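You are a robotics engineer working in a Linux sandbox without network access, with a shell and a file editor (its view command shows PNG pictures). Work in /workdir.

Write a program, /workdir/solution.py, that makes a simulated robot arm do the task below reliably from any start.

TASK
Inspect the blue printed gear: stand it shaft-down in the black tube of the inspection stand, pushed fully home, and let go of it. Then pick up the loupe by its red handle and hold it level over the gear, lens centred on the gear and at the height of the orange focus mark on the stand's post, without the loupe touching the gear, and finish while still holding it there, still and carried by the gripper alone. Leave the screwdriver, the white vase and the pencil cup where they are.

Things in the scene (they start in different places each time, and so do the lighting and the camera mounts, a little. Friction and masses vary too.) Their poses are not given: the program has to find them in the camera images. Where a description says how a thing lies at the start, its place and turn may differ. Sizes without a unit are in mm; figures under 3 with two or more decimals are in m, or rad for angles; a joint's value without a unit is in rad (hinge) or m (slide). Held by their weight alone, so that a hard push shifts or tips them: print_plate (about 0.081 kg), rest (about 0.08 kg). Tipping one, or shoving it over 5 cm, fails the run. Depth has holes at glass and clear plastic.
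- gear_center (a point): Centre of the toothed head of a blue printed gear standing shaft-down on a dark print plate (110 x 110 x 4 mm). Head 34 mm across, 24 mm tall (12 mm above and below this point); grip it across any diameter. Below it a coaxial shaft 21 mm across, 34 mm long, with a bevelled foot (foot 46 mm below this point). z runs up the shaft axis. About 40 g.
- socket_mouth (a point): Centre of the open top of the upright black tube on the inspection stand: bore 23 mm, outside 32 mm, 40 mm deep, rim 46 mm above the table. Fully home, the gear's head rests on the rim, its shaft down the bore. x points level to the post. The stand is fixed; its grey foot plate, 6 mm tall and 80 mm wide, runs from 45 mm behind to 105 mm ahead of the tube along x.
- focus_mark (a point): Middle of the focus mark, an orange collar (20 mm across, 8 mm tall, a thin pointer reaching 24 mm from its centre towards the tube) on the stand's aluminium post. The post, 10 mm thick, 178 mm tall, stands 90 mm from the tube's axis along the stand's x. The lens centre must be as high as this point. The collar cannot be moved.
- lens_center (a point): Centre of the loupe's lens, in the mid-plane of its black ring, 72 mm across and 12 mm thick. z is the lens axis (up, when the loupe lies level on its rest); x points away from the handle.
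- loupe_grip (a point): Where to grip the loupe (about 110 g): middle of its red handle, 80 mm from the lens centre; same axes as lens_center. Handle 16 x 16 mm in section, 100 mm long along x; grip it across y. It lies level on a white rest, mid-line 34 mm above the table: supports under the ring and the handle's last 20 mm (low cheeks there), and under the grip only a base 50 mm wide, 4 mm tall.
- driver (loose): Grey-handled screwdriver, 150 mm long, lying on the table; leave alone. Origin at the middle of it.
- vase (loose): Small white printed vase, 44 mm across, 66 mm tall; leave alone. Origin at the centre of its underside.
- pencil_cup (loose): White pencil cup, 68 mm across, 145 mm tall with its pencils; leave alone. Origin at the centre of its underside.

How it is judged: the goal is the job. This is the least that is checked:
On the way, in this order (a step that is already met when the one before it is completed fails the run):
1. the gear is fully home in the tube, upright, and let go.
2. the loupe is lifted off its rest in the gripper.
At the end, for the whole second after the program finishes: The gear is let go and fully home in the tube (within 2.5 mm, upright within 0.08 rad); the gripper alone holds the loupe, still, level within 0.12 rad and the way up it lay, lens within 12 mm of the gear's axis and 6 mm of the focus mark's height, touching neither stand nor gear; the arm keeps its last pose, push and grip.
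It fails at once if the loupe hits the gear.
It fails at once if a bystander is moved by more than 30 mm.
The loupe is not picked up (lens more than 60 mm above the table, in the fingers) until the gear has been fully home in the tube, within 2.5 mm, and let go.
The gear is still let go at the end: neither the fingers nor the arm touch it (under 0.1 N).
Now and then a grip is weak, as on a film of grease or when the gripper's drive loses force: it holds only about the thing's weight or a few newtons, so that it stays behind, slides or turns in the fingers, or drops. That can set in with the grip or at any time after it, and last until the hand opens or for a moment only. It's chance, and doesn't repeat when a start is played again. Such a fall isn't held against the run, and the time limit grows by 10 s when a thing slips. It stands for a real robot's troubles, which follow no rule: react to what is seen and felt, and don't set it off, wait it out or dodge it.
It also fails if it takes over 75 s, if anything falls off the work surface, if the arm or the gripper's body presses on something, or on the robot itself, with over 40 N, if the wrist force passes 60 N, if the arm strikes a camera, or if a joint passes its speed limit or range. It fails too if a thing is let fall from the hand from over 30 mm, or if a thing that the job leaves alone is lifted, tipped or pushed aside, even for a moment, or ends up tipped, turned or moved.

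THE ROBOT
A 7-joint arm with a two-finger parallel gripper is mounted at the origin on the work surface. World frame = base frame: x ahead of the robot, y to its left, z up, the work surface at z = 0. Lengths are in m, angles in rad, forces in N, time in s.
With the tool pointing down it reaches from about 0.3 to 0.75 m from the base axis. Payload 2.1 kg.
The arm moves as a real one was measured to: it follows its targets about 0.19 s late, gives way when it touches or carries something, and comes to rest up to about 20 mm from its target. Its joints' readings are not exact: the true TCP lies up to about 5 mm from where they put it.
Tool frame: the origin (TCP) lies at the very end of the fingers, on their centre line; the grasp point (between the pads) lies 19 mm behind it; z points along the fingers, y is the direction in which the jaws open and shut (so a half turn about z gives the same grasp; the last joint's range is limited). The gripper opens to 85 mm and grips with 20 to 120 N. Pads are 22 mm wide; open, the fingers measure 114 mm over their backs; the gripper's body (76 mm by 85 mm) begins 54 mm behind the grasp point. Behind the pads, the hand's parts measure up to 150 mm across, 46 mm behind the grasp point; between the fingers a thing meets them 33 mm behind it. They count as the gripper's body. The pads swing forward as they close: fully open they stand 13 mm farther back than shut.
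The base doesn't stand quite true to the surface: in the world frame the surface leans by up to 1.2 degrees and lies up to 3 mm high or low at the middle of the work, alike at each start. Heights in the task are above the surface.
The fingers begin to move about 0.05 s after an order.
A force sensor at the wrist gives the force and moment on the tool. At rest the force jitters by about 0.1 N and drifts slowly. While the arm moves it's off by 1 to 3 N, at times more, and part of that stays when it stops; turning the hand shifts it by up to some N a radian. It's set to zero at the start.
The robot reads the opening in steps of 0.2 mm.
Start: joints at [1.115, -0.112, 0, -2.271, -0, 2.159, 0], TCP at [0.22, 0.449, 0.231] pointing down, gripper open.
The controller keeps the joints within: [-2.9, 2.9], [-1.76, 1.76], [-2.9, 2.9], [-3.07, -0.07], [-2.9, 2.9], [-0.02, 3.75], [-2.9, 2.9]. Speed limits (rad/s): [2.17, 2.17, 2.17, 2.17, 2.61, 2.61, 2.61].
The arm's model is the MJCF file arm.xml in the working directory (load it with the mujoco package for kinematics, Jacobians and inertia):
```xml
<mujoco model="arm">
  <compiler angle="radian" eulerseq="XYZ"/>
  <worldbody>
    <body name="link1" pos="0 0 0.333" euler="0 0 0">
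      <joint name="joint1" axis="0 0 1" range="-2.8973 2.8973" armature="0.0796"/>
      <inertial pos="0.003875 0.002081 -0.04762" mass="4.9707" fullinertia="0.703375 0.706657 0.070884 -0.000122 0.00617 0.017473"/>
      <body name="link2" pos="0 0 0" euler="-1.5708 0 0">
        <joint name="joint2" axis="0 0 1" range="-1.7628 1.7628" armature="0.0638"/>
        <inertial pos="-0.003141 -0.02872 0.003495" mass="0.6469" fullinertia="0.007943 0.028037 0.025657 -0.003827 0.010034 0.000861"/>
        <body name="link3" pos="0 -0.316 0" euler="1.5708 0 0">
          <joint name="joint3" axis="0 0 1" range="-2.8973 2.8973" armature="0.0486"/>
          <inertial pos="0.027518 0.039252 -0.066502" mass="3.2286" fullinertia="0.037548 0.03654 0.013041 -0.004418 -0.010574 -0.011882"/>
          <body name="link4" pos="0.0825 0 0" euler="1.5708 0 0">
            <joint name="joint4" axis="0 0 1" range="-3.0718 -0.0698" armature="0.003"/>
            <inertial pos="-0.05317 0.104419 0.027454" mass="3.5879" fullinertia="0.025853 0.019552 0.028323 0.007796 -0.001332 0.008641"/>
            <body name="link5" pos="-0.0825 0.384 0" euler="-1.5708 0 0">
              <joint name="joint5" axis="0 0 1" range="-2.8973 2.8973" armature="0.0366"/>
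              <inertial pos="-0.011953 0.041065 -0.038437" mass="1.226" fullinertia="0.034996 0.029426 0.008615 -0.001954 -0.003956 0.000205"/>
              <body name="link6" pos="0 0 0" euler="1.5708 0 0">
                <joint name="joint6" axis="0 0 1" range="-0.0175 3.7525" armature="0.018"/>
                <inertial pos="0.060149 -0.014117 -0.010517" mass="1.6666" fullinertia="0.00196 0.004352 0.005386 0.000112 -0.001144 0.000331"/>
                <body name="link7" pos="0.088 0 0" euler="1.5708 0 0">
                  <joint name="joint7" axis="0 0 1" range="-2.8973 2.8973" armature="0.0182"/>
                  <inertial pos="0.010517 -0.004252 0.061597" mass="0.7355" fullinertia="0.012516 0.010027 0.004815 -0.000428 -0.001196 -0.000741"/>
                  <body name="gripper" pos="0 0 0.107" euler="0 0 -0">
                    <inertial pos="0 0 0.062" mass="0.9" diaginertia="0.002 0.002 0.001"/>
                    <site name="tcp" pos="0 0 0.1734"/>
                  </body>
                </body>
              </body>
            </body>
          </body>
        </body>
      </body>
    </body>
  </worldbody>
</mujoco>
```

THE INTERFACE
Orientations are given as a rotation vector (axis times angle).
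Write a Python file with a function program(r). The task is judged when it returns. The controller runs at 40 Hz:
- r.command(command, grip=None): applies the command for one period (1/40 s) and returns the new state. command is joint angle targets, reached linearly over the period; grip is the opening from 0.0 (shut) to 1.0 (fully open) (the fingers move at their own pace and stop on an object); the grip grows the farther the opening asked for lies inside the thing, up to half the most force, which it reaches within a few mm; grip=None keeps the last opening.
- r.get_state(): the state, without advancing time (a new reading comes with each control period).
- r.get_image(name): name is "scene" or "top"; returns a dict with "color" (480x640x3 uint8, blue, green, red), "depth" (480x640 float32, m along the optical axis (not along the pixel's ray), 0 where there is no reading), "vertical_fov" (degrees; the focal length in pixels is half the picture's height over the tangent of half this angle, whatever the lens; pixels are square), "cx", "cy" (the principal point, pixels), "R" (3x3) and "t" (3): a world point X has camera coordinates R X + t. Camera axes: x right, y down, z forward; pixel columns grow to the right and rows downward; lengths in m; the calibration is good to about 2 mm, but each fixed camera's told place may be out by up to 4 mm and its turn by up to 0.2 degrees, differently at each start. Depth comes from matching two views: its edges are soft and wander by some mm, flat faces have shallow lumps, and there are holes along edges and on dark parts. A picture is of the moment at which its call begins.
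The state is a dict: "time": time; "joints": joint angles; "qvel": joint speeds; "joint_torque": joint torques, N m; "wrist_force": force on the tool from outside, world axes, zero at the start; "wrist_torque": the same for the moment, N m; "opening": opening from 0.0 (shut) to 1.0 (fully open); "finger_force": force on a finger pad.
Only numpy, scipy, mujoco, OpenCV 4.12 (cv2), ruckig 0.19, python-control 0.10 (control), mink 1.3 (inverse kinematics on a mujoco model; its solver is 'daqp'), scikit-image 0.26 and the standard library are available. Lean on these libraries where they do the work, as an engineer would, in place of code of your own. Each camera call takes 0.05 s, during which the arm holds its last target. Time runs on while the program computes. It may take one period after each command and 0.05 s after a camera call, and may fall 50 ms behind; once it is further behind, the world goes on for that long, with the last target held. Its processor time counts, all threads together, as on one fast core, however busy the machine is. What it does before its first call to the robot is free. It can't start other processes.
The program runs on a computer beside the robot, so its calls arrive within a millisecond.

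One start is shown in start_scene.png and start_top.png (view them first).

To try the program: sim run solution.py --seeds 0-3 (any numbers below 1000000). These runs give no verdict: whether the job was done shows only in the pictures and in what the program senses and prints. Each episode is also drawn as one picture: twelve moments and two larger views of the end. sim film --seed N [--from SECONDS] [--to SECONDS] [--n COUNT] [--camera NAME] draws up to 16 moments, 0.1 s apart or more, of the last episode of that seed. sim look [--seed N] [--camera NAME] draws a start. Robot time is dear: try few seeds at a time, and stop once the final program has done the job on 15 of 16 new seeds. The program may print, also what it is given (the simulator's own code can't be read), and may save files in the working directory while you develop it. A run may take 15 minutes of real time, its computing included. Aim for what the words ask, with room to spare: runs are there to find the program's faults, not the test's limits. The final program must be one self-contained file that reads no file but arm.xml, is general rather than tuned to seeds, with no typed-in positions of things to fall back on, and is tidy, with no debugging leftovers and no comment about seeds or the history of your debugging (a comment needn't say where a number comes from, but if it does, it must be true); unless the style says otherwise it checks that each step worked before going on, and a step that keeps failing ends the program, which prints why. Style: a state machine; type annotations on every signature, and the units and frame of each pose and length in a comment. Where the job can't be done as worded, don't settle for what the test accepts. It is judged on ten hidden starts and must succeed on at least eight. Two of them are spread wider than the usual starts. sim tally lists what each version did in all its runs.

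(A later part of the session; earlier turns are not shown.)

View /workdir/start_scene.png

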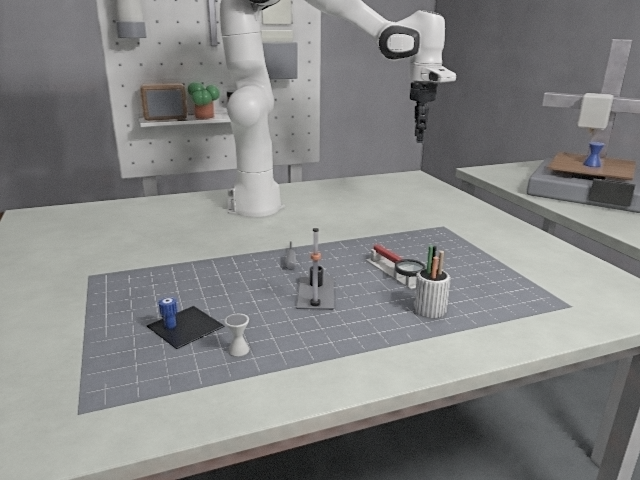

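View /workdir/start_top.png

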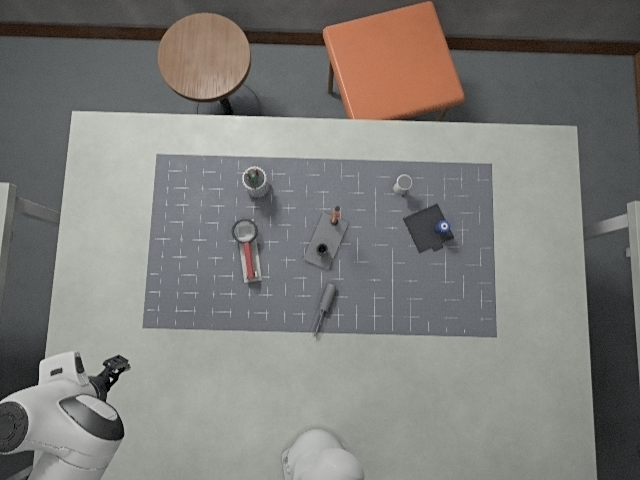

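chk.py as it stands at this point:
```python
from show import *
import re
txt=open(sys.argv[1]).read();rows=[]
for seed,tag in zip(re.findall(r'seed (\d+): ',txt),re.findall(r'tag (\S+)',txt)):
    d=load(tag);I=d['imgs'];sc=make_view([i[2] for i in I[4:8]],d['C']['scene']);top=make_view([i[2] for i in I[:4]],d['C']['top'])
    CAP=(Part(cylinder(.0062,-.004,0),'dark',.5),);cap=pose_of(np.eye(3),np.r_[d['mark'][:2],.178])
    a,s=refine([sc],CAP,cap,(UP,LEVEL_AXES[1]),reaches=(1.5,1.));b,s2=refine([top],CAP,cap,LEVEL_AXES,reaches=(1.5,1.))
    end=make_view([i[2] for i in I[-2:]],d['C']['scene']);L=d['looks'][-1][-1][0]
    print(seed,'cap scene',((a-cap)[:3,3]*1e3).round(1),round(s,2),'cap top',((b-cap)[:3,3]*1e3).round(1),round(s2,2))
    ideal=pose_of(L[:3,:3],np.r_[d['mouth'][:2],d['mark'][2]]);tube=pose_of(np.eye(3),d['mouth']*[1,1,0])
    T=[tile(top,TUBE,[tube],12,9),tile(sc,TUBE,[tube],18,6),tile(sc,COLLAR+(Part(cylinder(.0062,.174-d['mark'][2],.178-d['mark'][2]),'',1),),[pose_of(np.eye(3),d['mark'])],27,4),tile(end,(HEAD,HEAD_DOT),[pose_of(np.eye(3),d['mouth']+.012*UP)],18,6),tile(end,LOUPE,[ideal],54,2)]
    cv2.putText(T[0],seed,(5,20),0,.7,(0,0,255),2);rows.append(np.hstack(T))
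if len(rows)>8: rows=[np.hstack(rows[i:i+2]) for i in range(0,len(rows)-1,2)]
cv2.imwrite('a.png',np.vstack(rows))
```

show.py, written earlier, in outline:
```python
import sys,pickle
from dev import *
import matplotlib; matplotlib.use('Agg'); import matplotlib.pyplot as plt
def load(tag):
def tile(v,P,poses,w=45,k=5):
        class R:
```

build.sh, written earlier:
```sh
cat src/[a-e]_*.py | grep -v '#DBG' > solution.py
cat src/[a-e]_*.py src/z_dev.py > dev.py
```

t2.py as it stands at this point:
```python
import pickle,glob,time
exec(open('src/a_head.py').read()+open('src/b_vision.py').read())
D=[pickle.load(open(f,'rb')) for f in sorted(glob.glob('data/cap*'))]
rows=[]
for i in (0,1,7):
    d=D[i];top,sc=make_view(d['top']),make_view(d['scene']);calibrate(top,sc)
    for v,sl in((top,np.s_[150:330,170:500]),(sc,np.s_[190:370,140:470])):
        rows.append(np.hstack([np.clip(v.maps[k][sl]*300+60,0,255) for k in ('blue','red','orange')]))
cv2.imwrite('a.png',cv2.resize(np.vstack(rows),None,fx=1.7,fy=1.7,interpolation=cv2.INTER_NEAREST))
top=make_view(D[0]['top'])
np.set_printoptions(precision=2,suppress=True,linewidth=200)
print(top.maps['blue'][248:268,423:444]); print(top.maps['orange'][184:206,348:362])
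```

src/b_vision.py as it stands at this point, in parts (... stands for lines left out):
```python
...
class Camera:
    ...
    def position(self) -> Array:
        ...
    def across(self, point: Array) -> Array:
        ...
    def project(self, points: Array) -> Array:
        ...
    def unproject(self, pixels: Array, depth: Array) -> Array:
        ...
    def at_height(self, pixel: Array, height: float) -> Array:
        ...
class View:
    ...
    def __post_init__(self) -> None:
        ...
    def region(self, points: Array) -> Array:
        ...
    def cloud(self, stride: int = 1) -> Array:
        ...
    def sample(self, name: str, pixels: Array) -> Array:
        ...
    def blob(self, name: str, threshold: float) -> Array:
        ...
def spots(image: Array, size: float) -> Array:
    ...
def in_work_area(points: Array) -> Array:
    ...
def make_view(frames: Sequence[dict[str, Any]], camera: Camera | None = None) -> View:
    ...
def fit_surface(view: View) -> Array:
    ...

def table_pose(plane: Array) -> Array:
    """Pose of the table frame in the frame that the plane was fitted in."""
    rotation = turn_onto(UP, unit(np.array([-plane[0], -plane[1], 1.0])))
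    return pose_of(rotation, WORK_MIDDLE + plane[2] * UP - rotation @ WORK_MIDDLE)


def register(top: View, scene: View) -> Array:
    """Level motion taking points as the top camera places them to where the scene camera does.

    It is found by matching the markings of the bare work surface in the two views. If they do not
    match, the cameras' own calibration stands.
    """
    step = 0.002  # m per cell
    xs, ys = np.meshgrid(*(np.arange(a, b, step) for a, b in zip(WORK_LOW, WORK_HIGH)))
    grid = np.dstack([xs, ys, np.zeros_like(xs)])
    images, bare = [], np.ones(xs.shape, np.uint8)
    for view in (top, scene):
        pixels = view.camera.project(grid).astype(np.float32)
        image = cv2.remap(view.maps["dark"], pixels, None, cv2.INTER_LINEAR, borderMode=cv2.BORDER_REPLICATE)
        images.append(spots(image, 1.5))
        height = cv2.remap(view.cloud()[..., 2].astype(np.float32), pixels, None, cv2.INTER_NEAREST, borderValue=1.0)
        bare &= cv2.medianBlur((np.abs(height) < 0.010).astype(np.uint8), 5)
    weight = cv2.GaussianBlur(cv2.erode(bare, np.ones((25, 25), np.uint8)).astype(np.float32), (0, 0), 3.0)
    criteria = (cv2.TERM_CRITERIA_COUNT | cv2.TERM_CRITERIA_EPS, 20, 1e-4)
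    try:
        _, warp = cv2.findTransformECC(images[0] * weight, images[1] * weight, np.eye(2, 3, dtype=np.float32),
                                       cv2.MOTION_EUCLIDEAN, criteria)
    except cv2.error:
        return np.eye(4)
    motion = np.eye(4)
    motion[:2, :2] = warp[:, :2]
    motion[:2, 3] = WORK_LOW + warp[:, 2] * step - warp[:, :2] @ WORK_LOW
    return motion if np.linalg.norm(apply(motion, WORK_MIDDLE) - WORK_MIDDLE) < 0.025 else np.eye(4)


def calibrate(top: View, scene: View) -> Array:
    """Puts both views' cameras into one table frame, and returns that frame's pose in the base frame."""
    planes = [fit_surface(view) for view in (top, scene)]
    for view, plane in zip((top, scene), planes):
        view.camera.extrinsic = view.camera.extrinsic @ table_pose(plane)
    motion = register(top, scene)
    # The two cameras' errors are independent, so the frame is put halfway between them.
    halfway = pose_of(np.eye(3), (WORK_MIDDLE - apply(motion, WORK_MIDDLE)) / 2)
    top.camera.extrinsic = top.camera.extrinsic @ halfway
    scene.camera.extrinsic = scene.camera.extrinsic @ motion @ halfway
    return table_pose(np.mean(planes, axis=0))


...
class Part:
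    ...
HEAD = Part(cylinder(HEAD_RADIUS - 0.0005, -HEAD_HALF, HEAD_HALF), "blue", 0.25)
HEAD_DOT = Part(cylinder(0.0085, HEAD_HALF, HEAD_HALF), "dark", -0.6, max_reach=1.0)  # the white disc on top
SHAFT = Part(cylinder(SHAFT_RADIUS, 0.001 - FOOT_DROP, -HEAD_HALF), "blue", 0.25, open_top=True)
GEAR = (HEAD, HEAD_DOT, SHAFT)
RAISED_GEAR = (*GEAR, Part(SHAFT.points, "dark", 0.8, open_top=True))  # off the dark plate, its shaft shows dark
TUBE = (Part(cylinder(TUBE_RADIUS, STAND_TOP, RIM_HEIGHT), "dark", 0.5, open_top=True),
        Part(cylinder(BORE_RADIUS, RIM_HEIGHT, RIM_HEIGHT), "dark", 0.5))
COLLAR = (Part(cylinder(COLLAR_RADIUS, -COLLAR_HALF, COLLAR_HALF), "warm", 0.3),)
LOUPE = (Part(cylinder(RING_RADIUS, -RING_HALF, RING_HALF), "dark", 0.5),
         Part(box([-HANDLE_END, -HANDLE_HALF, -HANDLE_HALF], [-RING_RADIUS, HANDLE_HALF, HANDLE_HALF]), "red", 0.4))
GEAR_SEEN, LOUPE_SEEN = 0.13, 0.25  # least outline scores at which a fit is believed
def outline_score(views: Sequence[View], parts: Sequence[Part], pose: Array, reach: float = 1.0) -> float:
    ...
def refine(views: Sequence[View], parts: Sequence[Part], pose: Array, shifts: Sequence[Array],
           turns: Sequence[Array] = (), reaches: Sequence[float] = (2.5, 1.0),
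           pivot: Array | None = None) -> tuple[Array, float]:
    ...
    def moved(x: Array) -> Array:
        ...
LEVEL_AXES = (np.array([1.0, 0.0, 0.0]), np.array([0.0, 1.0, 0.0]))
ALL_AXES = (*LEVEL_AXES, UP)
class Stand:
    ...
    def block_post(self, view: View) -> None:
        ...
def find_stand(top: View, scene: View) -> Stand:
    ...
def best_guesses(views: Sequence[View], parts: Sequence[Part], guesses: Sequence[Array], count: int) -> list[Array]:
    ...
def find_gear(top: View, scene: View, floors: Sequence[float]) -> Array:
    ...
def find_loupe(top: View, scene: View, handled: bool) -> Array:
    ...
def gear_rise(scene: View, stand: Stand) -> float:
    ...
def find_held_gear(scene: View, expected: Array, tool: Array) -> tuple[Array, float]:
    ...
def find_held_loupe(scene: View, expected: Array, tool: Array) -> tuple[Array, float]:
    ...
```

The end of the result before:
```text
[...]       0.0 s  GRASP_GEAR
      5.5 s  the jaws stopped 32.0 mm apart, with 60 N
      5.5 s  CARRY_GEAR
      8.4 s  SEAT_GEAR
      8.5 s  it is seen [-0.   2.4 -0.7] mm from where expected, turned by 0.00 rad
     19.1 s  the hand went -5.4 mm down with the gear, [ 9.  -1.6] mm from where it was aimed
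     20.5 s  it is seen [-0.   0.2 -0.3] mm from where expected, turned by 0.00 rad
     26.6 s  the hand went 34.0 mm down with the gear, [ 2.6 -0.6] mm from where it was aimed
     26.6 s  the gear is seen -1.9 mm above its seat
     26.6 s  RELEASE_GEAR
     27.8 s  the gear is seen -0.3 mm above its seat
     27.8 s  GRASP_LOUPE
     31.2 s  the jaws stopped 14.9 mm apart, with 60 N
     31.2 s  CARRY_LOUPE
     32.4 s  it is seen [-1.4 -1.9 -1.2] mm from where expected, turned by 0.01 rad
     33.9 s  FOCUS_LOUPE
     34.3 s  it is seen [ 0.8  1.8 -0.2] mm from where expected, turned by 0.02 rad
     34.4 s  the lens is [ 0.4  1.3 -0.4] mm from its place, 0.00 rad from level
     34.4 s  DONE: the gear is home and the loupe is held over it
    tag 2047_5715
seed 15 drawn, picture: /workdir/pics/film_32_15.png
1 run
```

```bash
cd /workdir; md5sum solution.py; grep -n -i -e DBG -e seed -e 'print(' solution.py; sim run solution.py --seeds 100-107 > f1.txt 2>&1; grep -v -e '  [A-Z_]*$' -e printed -e drawn -e 'jaws stopped' f1.txt
```

```text
c8df0f7afdf8eb7da44276979279ba0f  solution.py
975:        print(f"{self.arm.time:5.1f} s  {text}")
seed 100: ran (30.02 s, 1.19 s of it while the program computed)
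  peaks (forces smoothed over 0.04 s; joint_speed as a share of its limit): {'wrist_N': 5.67, 'joint_speed': 0.52}
      4.7 s  CARRY_GEAR failed: the grip lost its force
     15.7 s  it is seen [ 0.   0.9 -0.6] mm from where expected, turned by 0.00 rad
     20.2 s  the hand went 35.1 mm down with the gear, [-0.7 -0. ] mm from where it was aimed
     20.2 s  the gear is seen 0.5 mm above its seat
     21.4 s  the gear is seen 0.5 mm above its seat
     26.5 s  it is seen [ 0.1  1.1 -0.3] mm from where expected, turned by 0.00 rad
     28.6 s  it is seen [-1.3 -3.  -0.8] mm from where expected, turned by 0.01 rad
     28.7 s  the lens is [-1.5 -2.1 -0.6] mm from its place, 0.01 rad from level
     28.7 s  DONE: the gear is home and the loupe is held over it
seed 101: ran (22.06 s, 0.73 s of it while the program computed)
  peaks (forces smoothed over 0.04 s; joint_speed as a share of its limit): {'wrist_N': 5.32, 'joint_speed': 0.46}
      9.1 s  it is seen [0.  0.5 0.7] mm from where expected, turned by 0.00 rad
     13.0 s  the hand went 32.4 mm down with the gear, [ 1.1 -0.3] mm from where it was aimed
     13.0 s  the gear is seen 1.5 mm above its seat
     14.2 s  the gear is seen 1.2 mm above its seat
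     19.1 s  it is seen [-0.6 -1.  -1.6] mm from where expected, turned by 0.02 rad
     20.6 s  it is seen [0.9 2.  0.9] mm from where expected, turned by 0.01 rad
     20.8 s  the lens is [0.9 2.7 0.7] mm from its place, 0.01 rad from level
     20.8 s  DONE: the gear is home and the loupe is held over it
seed 102: ran (26.44 s, 0.72 s of it while the program computed)
  peaks (forces smoothed over 0.04 s; joint_speed as a share of its limit): {'wrist_N': 4.93, 'joint_speed': 0.45}
      8.6 s  it is seen [-0.3  4.8 -2.9] mm from where expected, turned by 0.22 rad
     16.4 s  the hand went 21.6 mm down with the gear, [-4.7  2.5] mm from where it was aimed
     16.4 s  the gear is seen 3.8 mm above its seat
     17.7 s  the gear is seen -2.4 mm above its seat
     22.6 s  it is seen [-0.4 -0.7 -1.6] mm from where expected, turned by 0.02 rad
     24.4 s  it is seen [ 1.2  3.4 -0.2] mm from where expected, turned by 0.02 rad
     24.5 s  the lens is [ 0.9  3.6 -1.1] mm from its place, 0.00 rad from level
     25.0 s  it is seen [ 0.   0.  -0.2] mm from where expected, turned by 0.02 rad
     25.1 s  the lens is [ 0.4  0.1 -0.9] mm from its place, 0.00 rad from level
     25.1 s  DONE: the gear is home and the loupe is held over it
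seed 103: ran (25.02 s, 0.77 s of it while the program computed)
  peaks (forces smoothed over 0.04 s; joint_speed as a share of its limit): {'wrist_N': 6.22, 'joint_speed': 0.5}
      9.4 s  it is seen [-0.6  4.2  1.3] mm from where expected, turned by 0.00 rad
     13.5 s  the hand went 33.4 mm down with the gear, [ 2.4 -0.9] mm from where it was aimed
     13.5 s  the gear is seen -4.5 mm above its seat
     14.7 s  the gear is seen 2.7 mm above its seat
     19.5 s  it is seen [-1.2 -1.7 -0.4] mm from where expected, turned by 0.00 rad
     19.7 s  CARRY_LOUPE failed: the grip lost its force
     20.1 s  it is seen [ -1.8  -1.3 -16.7] mm from where expected, turned by 0.21 rad
     23.0 s  it is seen [-0.2 -0.5  1.8] mm from where expected, turned by 0.18 rad
     23.1 s  the lens is [-0.8 -0.7  1.9] mm from its place, 0.02 rad from level
     23.6 s  it is seen [ 0.1  0.2 -0.1] mm from where expected, turned by 0.19 rad
     23.7 s  the lens is [ 0.2  0.1 -0. ] mm from its place, 0.00 rad from level
     23.7 s  DONE: the gear is home and the loupe is held over it
seed 104: ran (23.37 s, 0.72 s of it while the program computed)
  peaks (forces smoothed over 0.04 s; joint_speed as a share of its limit): {'wrist_N': 6.53, 'joint_speed': 0.48}
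      9.1 s  it is seen [-0.2  4.2 -0.1] mm from where expected, turned by 0.00 rad
     13.5 s  the hand went 33.7 mm down with the gear, [-0.   0.3] mm from where it was aimed
     13.5 s  the gear is seen 0.8 mm above its seat
     14.8 s  the gear is seen 0.8 mm above its seat
     19.6 s  it is seen [-2.2 -3.4 -0.4] mm from where expected, turned by 0.00 rad
     20.6 s  CARRY_LOUPE failed: the grip lost its force
     21.0 s  it is seen [-0.4 -1.  -6.5] mm from where expected, turned by 0.08 rad
     21.9 s  it is seen [0.  0.2 0.3] mm from where expected, turned by 0.08 rad
     22.1 s  the lens is [-0.3  1.5 -0.1] mm from its place, 0.00 rad from level
     22.1 s  DONE: the gear is home and the loupe is held over it
seed 105: ran (29.32 s, 0.67 s of it while the program computed)
  peaks (forces smoothed over 0.04 s; joint_speed as a share of its limit): {'wrist_N': 6.59, 'joint_speed': 0.42}
      8.2 s  it is seen [ 0.2 -1.6  2.9] mm from where expected, turned by 0.00 rad
     18.8 s  the hand went 31.3 mm down with the gear, [-5.6 -8.1] mm from where it was aimed
     18.8 s  the gear is seen 2.7 mm above its seat
     20.0 s  the gear is seen 2.3 mm above its seat
     25.3 s  it is seen [-0.3 -6.9  2.8] mm from where expected, turned by 0.03 rad
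     27.3 s  it is seen [-2.1 -4.2  0.6] mm from where expected, turned by 0.04 rad
     27.5 s  the lens is [-2.4 -5.1  0.3] mm from its place, 0.01 rad from level
     27.9 s  it is seen [-0.  -0.1  0.1] mm from where expected, turned by 0.04 rad
     28.0 s  the lens is [-0.5 -0.5  0.4] mm from its place, 0.00 rad from level
     28.0 s  DONE: the gear is home and the loupe is held over it
seed 106: ran (22.08 s, 0.71 s of it while the program computed)
  peaks (forces smoothed over 0.04 s; joint_speed as a share of its limit): {'wrist_N': 5.52, 'joint_speed': 0.39}
      8.9 s  it is seen [ 0.  -0.4 -0.1] mm from where expected, turned by 0.00 rad
     13.0 s  the hand went 34.5 mm down with the gear, [0.1 0.3] mm from where it was aimed
     13.0 s  the gear is seen -0.4 mm above its seat
     14.2 s  the gear is seen -0.4 mm above its seat
     18.8 s  it is seen [-1.5 -2.1 -0.9] mm from where expected, turned by 0.01 rad
     20.7 s  it is seen [1.1 2.8 0.3] mm from where expected, turned by 0.01 rad
     20.8 s  the lens is [0.7 2.3 0.2] mm from its place, 0.00 rad from level
     20.8 s  DONE: the gear is home and the loupe is held over it
seed 107: ran (22.07 s, 0.78 s of it while the program computed)
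  peaks (forces smoothed over 0.04 s; joint_speed as a share of its limit): {'wrist_N': 6.03, 'joint_speed': 0.43}
      9.4 s  it is seen [ 0.1 -0.6 -0.6] mm from where expected, turned by 0.00 rad
     13.2 s  the hand went 34.4 mm down with the gear, [-0.1  0.3] mm from where it was aimed
     13.2 s  the gear is seen 0.0 mm above its seat
     14.4 s  the gear is seen 0.0 mm above its seat
     19.1 s  it is seen [-0.7 -1.5 -1.7] mm from where expected, turned by 0.02 rad
     20.6 s  it is seen [0.7 2.6 1.5] mm from where expected, turned by 0.00 rad
     20.8 s  the lens is [0.6 2.8 0.9] mm from its place, 0.02 rad from level
     20.8 s  DONE: the gear is home and the loupe is held over it
8 run
```

```bash
cd /workdir; grep drawn f1.txt; sim run dev.py --seeds 102,103,105 > r2.txt 2>&1; grep -e seed -e STAND -e HELD -e seen -e went -e tag -e RISE r2.txt; python3 chk.py r2.txt; cp a.png c.png; python3 show.py $(grep -oP 'tag \K\S+' r2.txt)
```

View /workdir/c.png

View /workdir/a.png

```text
seed 100 drawn, picture: /workdir/pics/film_40_100.png
seed 101 drawn, picture: /workdir/pics/film_40_101.png
seed 102 drawn, picture: /workdir/pics/film_40_102.png
seed 103 drawn, picture: /workdir/pics/film_40_103.png
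seed 104 drawn, picture: /workdir/pics/film_40_104.png
seed 105 drawn, picture: /workdir/pics/film_40_105.png
seed 106 drawn, picture: /workdir/pics/film_40_106.png
seed 107 drawn, picture: /workdir/pics/film_40_107.png
seed 102: ran (22.22 s, 0.69 s of it while the program computed)
    STAND [ 0.5746 -0.0423  0.046 ] [ 0.6622 -0.0616  0.1493] [ 0.4684 -0.3553  0.05  ] [0.4667 0.2623 0.034 ]
    HELD 0.314 0.353 -0.2183388639526223
      8.6 s  it is seen [-0.1  2.4 -0.9] mm from where expected, turned by 0.00 rad
     12.8 s  the hand went 35.8 mm down with the gear, [ 1.6 -0.4] mm from where it was aimed
    RISE 0.31 1.0
     12.8 s  the gear is seen -5.8 mm above its seat
    RISE 0.37 1.0
     14.1 s  the gear is seen -2.6 mm above its seat
     19.0 s  it is seen [-0.9 -1.6 -2.3] mm from where expected, turned by 0.03 rad
     20.8 s  it is seen [ 0.9  2.5 -0.4] mm from where expected, turned by 0.03 rad
    tag 1341_7320
seed 103: ran (23.47 s, 0.74 s of it while the program computed)
    STAND [ 0.5033 -0.1085  0.046 ] [ 0.5878 -0.0773  0.1255] [ 0.4459 -0.3489  0.05  ] [0.6285 0.2743 0.034 ]
    HELD 0.352 0.372 -0.15220487146665498
      9.4 s  it is seen [-0.6  4.1  1.3] mm from where expected, turned by 0.00 rad
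     13.5 s  the hand went 33.4 mm down with the gear, [ 2.5 -1. ] mm from where it was aimed
    RISE 0.22 1.0
     13.5 s  the gear is seen -4.5 mm above its seat
    RISE 0.23 1.0
     14.7 s  the gear is seen 2.6 mm above its seat
     19.5 s  it is seen [-1.2 -1.7 -0.3] mm from where expected, turned by 0.00 rad
     22.0 s  it is seen [ 0.4  1.4 -0.4] mm from where expected, turned by 0.01 rad
    tag 1890_4312
seed 105: ran (28.76 s, 0.63 s of it while the program computed)
    STAND [0.6207 0.0698 0.046 ] [0.7107 0.0677 0.1527] [0.5937 0.3641 0.05  ] [ 0.5011 -0.3541  0.034 ]
    HELD 0.344 0.354 -0.049243587421606505
      8.2 s  it is seen [ 0.2 -1.6  3. ] mm from where expected, turned by 0.00 rad
     18.4 s  the hand went 31.1 mm down with the gear, [-5.6 -8.1] mm from where it was aimed
    RISE 0.3 1.0
     18.4 s  the gear is seen 3.1 mm above its seat
    RISE 0.29 0.94
     19.6 s  the gear is seen 1.1 mm above its seat
     24.7 s  it is seen [-0.3 -6.8  2.6] mm from where expected, turned by 0.03 rad
     26.8 s  it is seen [-2.2 -4.2  0.9] mm from where expected, turned by 0.04 rad
     27.3 s  it is seen [0. 0. 0.] mm from where expected, turned by 0.04 rad
    tag 2570_6733
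seed 102 drawn, picture: /workdir/pics/film_43_102.png
seed 103 drawn, picture: /workdir/pics/film_43_103.png
seed 105 drawn, picture: /workdir/pics/film_43_105.png
102 cap scene [ 0.   0.8 -1.2] 0.94 cap top [0.1 0.8 0. ] 0.57
103 cap scene [ 0.   0.2 -1.1] 0.98 cap top [ 2.  -0.1  0. ] 0.7
105 cap scene [ 0.  -9.9  4.9] 0.77 cap top [-1.7  3.   0. ] 0.5
```

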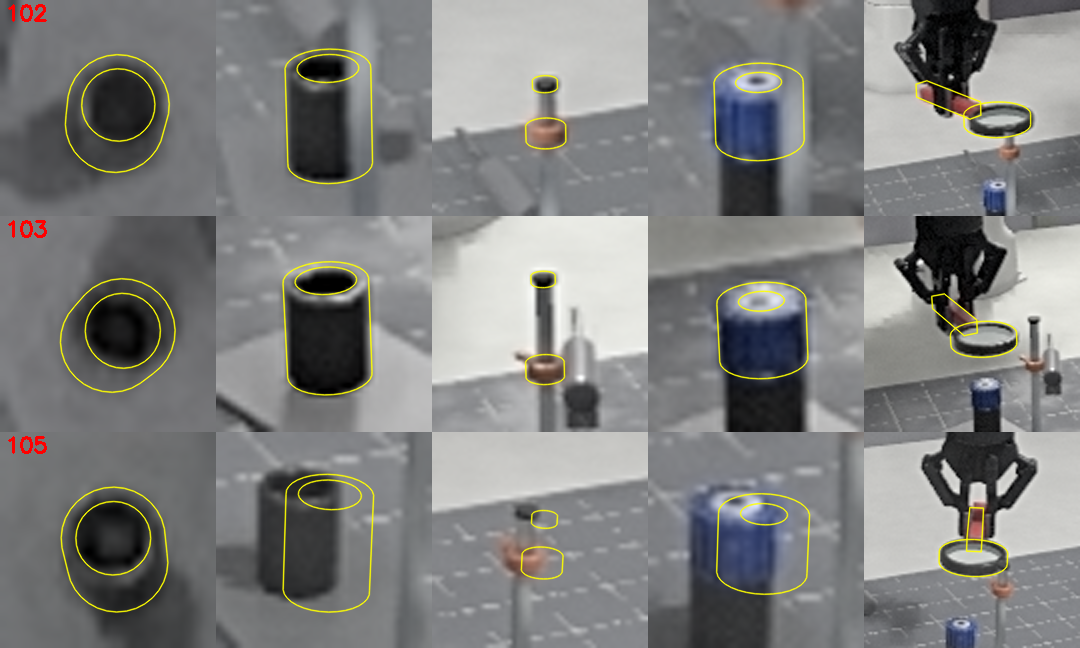

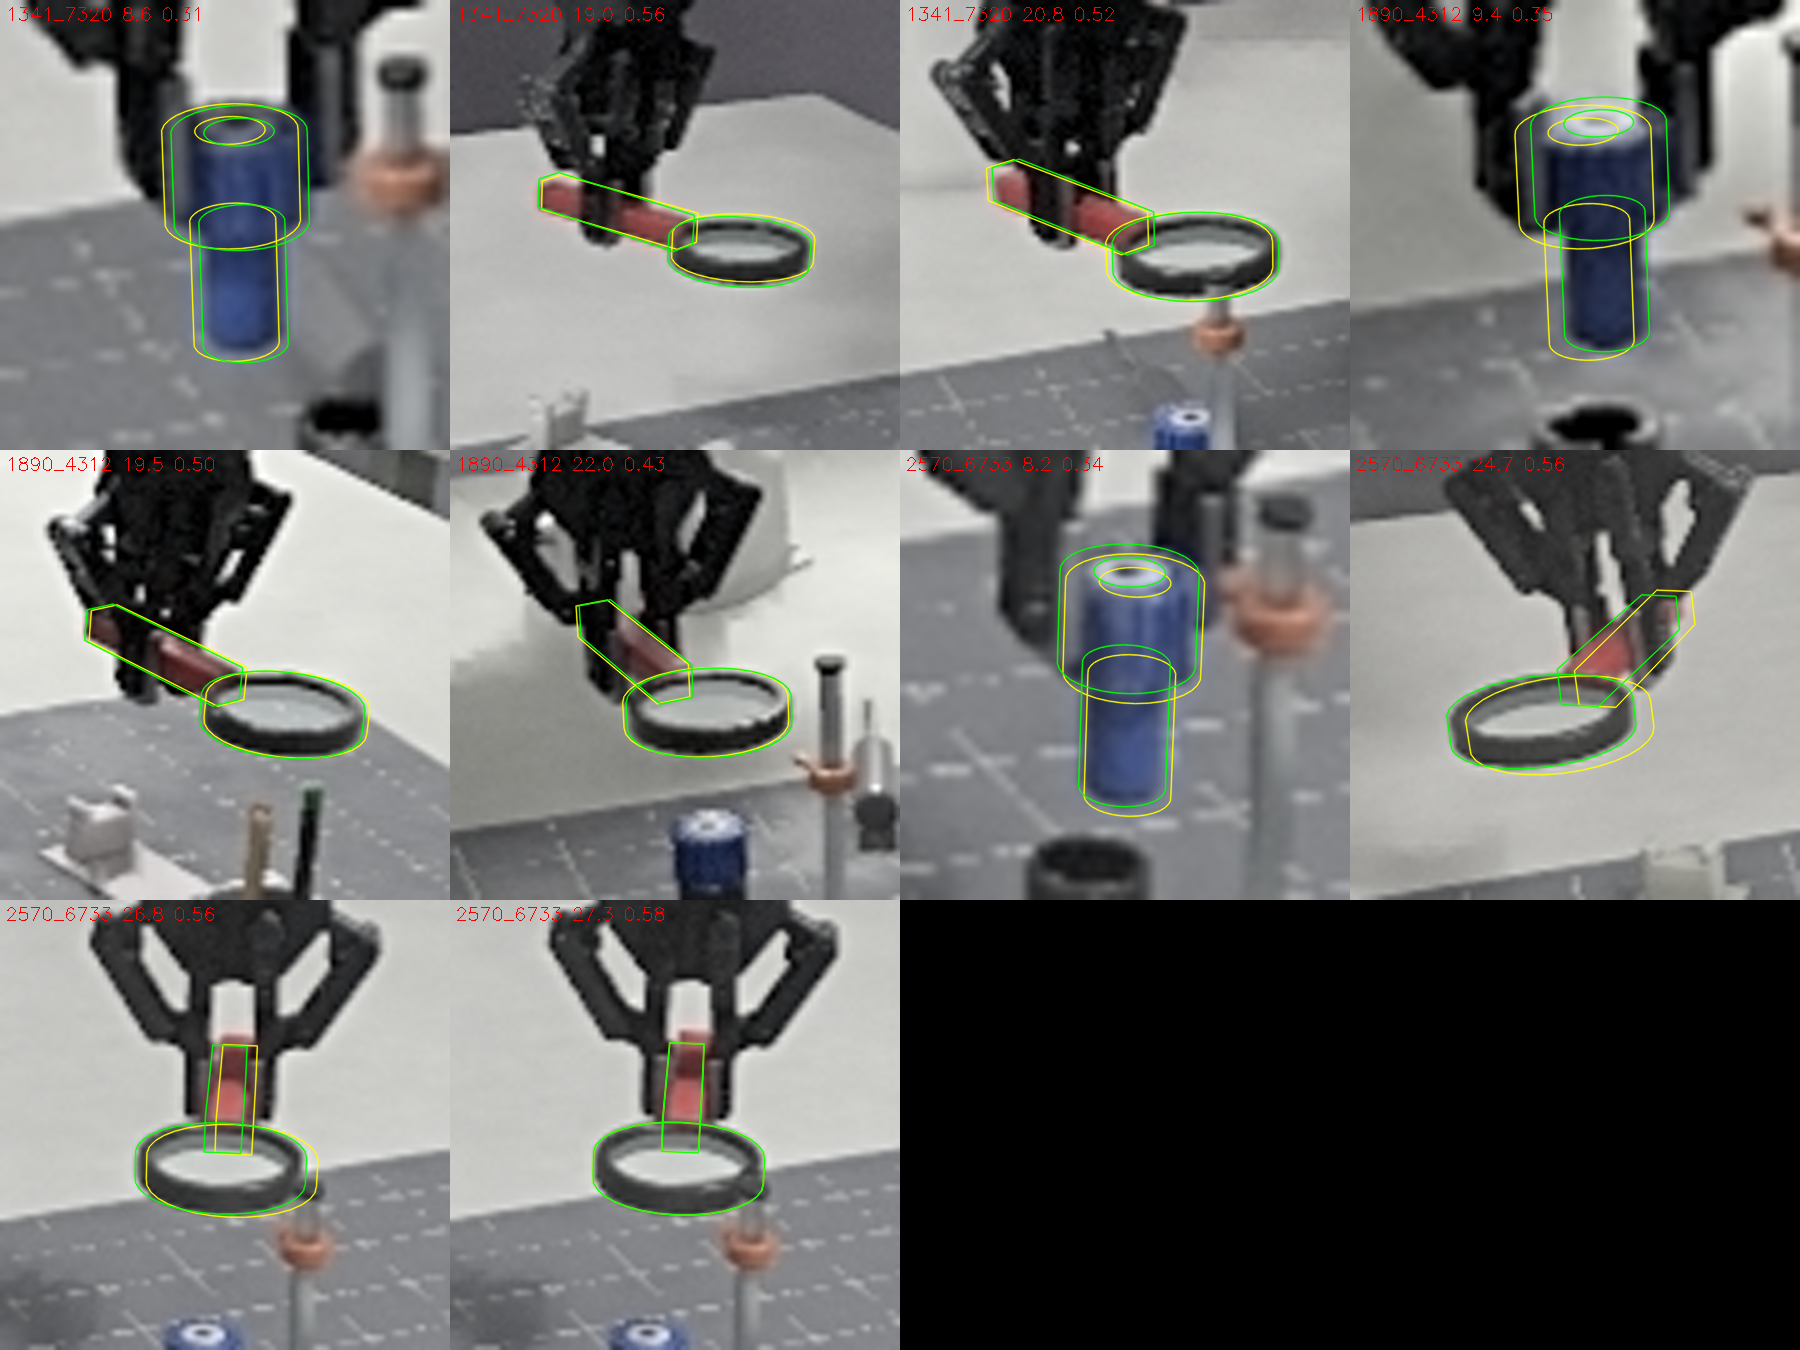

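```bash
cd /workdir; cat > t7.py <<'E'
import glob,io,contextlib,time
from show import *
import dev
np.set_printoptions(precision=1,suppress=True,linewidth=200)
S=[]
for f in glob.glob('data/cap*'): d=pickle.load(open(f,'rb'));S.append((f[-9:-4],d['top'],d['scene']))
for f in glob.glob('data/run_*'):
    try: I=load(f[9:-4])['imgs'];S.append((f[9:-4],[i[2] for i in I[:4]],[i[2] for i in I[4:8]]))
    except Exception as e: pass
reg=dev.register;M=[0]
def r2(a,b): t=time.process_time();M[0]=reg(a,b);M.append(time.process_time()-t);return M[0]
dev.register=r2;seen=set();E=[]
for n,t,s in S:
    k=round(t[0]['t'][0],6)
    if k in seen: continue
    seen.add(k)
    top,sc=make_view(t),make_view(s);calibrate(top,sc)
    with contextlib.redirect_stdout(io.StringIO()): st=find_stand(top,sc);g=find_gear(top,sc,[.004]);l=find_loupe(top,sc,False)
    o=[]
    for P,p in ((GEAR,g),(LOUPE[:1],l),(TUBE,pose_of(np.eye(3),st.mouth*[1,1,0]))):
        a=refine([top],P,p,LEVEL_AXES,reaches=(1.5,1))[0] if P is not TUBE else p;b=refine([sc],P,p,LEVEL_AXES)[0];e=(b-a)[:3,3];ac=sc.camera.across(p[:3,3]);o+=[e@ac*1e3,e@np.cross(ac,UP)*1e3]
    E.append(o);print(n,'%.2f'%M[-1],(apply(M[0],WORK_MIDDLE)-WORK_MIDDLE)[:2]*1e3,'%.1f'%(M[0][1,0]*1e3),np.array(o))
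print(np.median(abs(np.array(E)),0),np.median(E,0))
E
OMP_NUM_THREADS=1 python3 t7.py
```

```text
7.266 0.13 [2.3 0.3] 5.7 [-1.9 -1.6 -1.3 -1.  -0.1  1.2]
7.446 0.11 [3.7 0.6] 0.3 [-0.2  1.4  0.1 -0.5  0.3 -0.9]
7.419 0.09 [3.6 2.3] -5.1 [ 0.3 -1.4 -0.1  2.1  0.1  0. ]
0.369 0.12 [-3.   3.1] 3.3 [ 1.1  1.6 -1.   0.4  0.1 -0.5]
0.404 0.10 [-4.3 -1.2] -1.3 [-0.5 -3.9  0.3  0.4  0.  -0.9]
0.363 0.10 [-7.   2.3] -0.7 [ 0.2 -1.   0.5  0.5 -0.  -0.7]
7.214 0.09 [ 3.8 -3.7] 3.8 [ 0.4 -1.1  1.6  0.8  0.1  2.7]
0.381 0.11 [ 2.4 -7. ] -0.4 [ 1.3  2.1 -1.  -0.4 -0.   1.2]
3646_7933 0.16 [3.7 7. ] -0.6 [-1.   1.4  0.3  0.6  0.3 -1.4]
1890_4312 0.12 [ -5.1 -11.1] -0.4 [-0.1  1.4 -0.3  4.2 -0.1  3.2]
2047_5715 0.13 [ 2.8 -2.2] -4.9 [ 0.7  1.5 -0.2  4.  -0.2  0.6]
3042_6861 0.11 [ 3.1 -3.3] -0.7 [-3.2  6.6  4.1  4.1  0.2  1. ]
2113_6450 0.11 [-4.2 -0.8] -3.3 [-0.7 -0.8  2.8 -3.3 -1.2 -2. ]
0633_4756 0.11 [-2.1 -1.1] -1.4 [-0.2  4.7  0.4  1.   0.1 -0.7]
2570_6733 0.07 [0. 0.] 0.0 [-14.2  -5.1  -9.8  -9.3 -11.3  -8. ]
2282_5763 0.11 [ 5.5 -5.2] 0.3 [-2.9  5.4  0.7  0.6  0.   1.1]
1341_7320 0.11 [-3.1 -5.9] -1.6 [ 2.2  2.1 -2.4  3.3  1.3  0. ]
0156_6932 0.10 [-0.5 -1.1] 0.6 [-1.   3.4 -1.6  0.6  0.  -0.5]
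1463_4731 0.14 [7.8 1.3] 0.3 [-2.8  6.4  2.6  1.3  0.   0.2]
[1.  1.6 1.  1.  0.1 0.9] [-0.2  1.4  0.1  0.6  0.   0. ]
```

```bash
cd /workdir; cp src/b_vision.py b_old.py; python3 - <<'E'
def sub(s,a,b):
    assert a in s,a
    return s.replace(a,b)
s=open('src/b_vision.py').read()
a=s.index("    criteria = (cv2.TERM");b=s.index("def calibrate")
s=s[:a]+'''    fixed, moving = (image * weight for image in images)
    border = 11  # cells; more than the two cameras can disagree by
    match = cv2.matchTemplate(moving, fixed[border:-border, border:-border], cv2.TM_CCORR_NORMED)
    warp = np.c_[np.eye(2), np.array(cv2.minMaxLoc(match)[3]) - border].astype(np.float32)
    try:
        warp = cv2.findTransformECC(fixed, moving, warp, MODE,
                                    (cv2.TERM_CRITERIA_COUNT | cv2.TERM_CRITERIA_EPS, 25, 1e-4))[1]
    except cv2.error:
        pass  # the match to the nearest cell stands
    points = box([0.35, -0.45, 0.0], [0.8, 0.45, 0.0], 0.1)  # m
    cells = (points[:, :2] - WORK_LOW) / step @ warp[:, :2].T + warp[:, 2]
    pixels = scene.camera.project(np.c_[WORK_LOW + cells * step, points[:, 2]])
    extrinsic = scene.camera.extrinsic
    rotvec, shift = cv2.solvePnPRefineLM(points, (pixels - scene.camera.centre) / scene.camera.focal, np.eye(3), None,
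                                         cv2.Rodrigues(extrinsic[:3, :3])[0], extrinsic[:3, 3:].copy())
    return np.linalg.inv(extrinsic) @ pose_of(turn(rotvec.ravel()), shift.ravel())


'''+s[b:]
s=sub(s,"(WORK_MIDDLE - apply(motion, WORK_MIDDLE)) / 2)","(WORK_MIDDLE - apply(motion, WORK_MIDDLE)) * [0.5, 0.5, 0.0])")
s=sub(s,"def register","MODE=cv2.MOTION_AFFINE#DBG\ndef register")
open('src/b_vision.py','w').write(s)
s=open('t7.py').read()
s=s.replace("reg=dev.register","dev.MODE=getattr(cv2,sys.argv[1]);reg=dev.register").replace("    E.append(o);","    CAP=(Part(cylinder(.0062,-.004,0),'dark',.5),);cap=pose_of(np.eye(3),np.r_[st.mark[:2],.178]);o.append((refine([sc],CAP,cap,(UP,LEVEL_AXES[1]),reaches=(1.5,1.))[0]-cap)[2,3]*1e3)\n    E.append(o);")
open('t7.py','w').write(s)
E
sh build.sh; for m in MOTION_EUCLIDEAN MOTION_AFFINE; do OMP_NUM_THREADS=1 python3 t7.py $m; done
```

```text
7.266 0.16 [2.3 0.3] 5.7 [-1.9 -1.6 -1.4 -0.9 -0.1  1.1  0. ]
7.446 0.10 [3.7 0.6] 0.3 [-0.2  1.4  0.1 -0.5  0.2 -0.9  0. ]
7.419 0.11 [3.6 2.3] -5.1 [ 0.3 -1.4 -0.1  2.1  0.1  0.   0. ]
0.369 0.12 [-3.   3.1] 3.3 [ 1.1  1.6 -1.   0.3  0.1 -0.5  0. ]
0.404 0.09 [-4.3 -1.2] -1.3 [-0.5 -3.9  0.3  0.5  0.  -0.9  0. ]
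0.363 0.09 [-7.   2.3] -0.7 [ 0.2 -1.   0.4  0.4 -0.   0.4 -0.5]
7.214 0.09 [ 3.8 -3.7] 3.8 [ 0.3 -1.1  1.6  0.8  0.1  2.7  0. ]
0.381 0.11 [ 2.4 -7. ] -0.4 [ 1.3  2.1 -0.9 -0.4 -0.   1.2  0. ]
3646_7933 0.11 [3.7 7. ] -0.6 [-1.   1.4  0.3  0.6  0.3 -1.6  0.1]
1890_4312 0.11 [ -5.1 -11.1] -0.4 [-0.1  1.4 -0.3  4.2 -0.1  3.2  0. ]
2047_5715 0.11 [ 2.8 -2.2] -4.9 [ 0.7  1.5 -0.2  4.1 -0.2  0.6  0. ]
3042_6861 0.11 [ 3.1 -3.3] -0.7 [-3.2  6.6  4.1  4.2  0.2  1.   0. ]
2113_6450 0.12 [-4.2 -0.8] -3.3 [-0.8 -0.8  2.8 -3.4 -1.2 -1.9 -0. ]
0633_4756 0.11 [-2.1 -1.1] -1.4 [-0.2  4.7  0.4  1.   0.1 -0.7  0. ]
2570_6733 0.11 [-10.9  -8.6] 4.5 [ 0.1 -0.5 -0.9 -0.2  0.3 -1.6  0. ]
2282_5763 0.11 [ 5.5 -5.2] 0.3 [-2.9  5.4  0.8  0.7  0.   1.1 -1.7]
1341_7320 0.11 [-3.1 -5.9] -1.6 [ 2.2  2.1 -2.4  3.3  1.3  0.   0. ]
0156_6932 0.10 [-0.5 -1.1] 0.6 [-1.   3.4 -1.6  0.6  0.  -0.5  0. ]
1463_4731 0.15 [7.8 1.3] 0.3 [-2.8  6.4  2.6  1.3  0.   0.3  0. ]
[0.8 1.6 0.9 0.8 0.1 0.9 0. ] [-0.2  1.4  0.1  0.6  0.   0.   0. ]
7.266 0.13 [ 6.8 -1.5] 5.9 [-0.2 -0.9 -1.8 -0.1  0.1  1.2  0. ]
7.446 0.11 [4.6 0.3] 0.2 [-0.5  1.7  0.6 -0.4  0.3 -0.9 -1.2]
7.419 0.11 [4.2 2.1] -3.5 [ 0.2 -1.3  0.   1.8  0.   0.2  0. ]
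0.369 0.20 [0.7 1.7] 2.0 [-0.2  3.3  0.2  0.9  0.1  0.2  0. ]
0.404 0.13 [-2.4 -1.9] -0.6 [-0.7 -2.7  0.6  0.7 -0.3 -0.3  0. ]
0.363 0.11 [-7.7  2.5] -0.3 [-0.  -1.2  0.6  0.2 -0.   0.4 -0.4]
7.214 0.12 [ 3.  -3.4] 4.7 [ 0.1 -1.   1.9  0.5  0.2  3.   0. ]
0.381 0.14 [ 6.5 -8.2] -0.3 [-0.1  3.5 -0.4 -0.5 -0.1  1.3  0. ]
3646_7933 0.21 [7.3 5.8] 1.7 [-0.2  2.6 -0.4  1.2  0.4 -1.1  0. ]
1890_4312 0.10 [ -4.8 -11.1] 0.6 [-0.1  1.5 -0.5  4.2 -0.1  3.2  0. ]
2047_5715 0.20 [-3.3  0.1] -3.1 [-0.2  0.1  1.8  2.5 -0.4  0.   0. ]
3042_6861 0.10 [-3.9 -0.1] -0.5 [-1.6  3.1  0.6  1.2 -0.9 -1.4 -0.6]
2113_6450 0.15 [ 2.2 -2.6] -1.0 [-0.5  1.2  1.1  0.1 -0.9 -0.8  0. ]
0633_4756 0.12 [-4.5 -0.2] -0.3 [ 0.3  3.6 -0.5  1.   0.1 -0.8  0. ]
2570_6733 0.13 [-9.  -9.2] 4.7 [-0.6  0.4 -0.   0.2  0.2 -1.5  0. ]
2282_5763 0.14 [-0.4 -3.3] 0.1 [-1.3  1.6 -0.   0.1  0.   0.3  0. ]
1341_7320 0.17 [-6.3 -4.6] 0.2 [ 1.   1.3 -1.5  1.7  1.2 -0.3  0. ]
0156_6932 0.10 [-1.7 -0.5] 0.7 [-0.8  2.9 -1.9  0.5 -0.  -1.   0. ]
1463_4731 0.16 [-1.4  4.1] 2.5 [ 0.1  2.8  0.4  0.3  0.  -0.5  0.4]
[0.2 1.6 0.6 0.5 0.1 0.8 0. ] [-0.2  1.5  0.   0.5  0.  -0.3  0. ]
```

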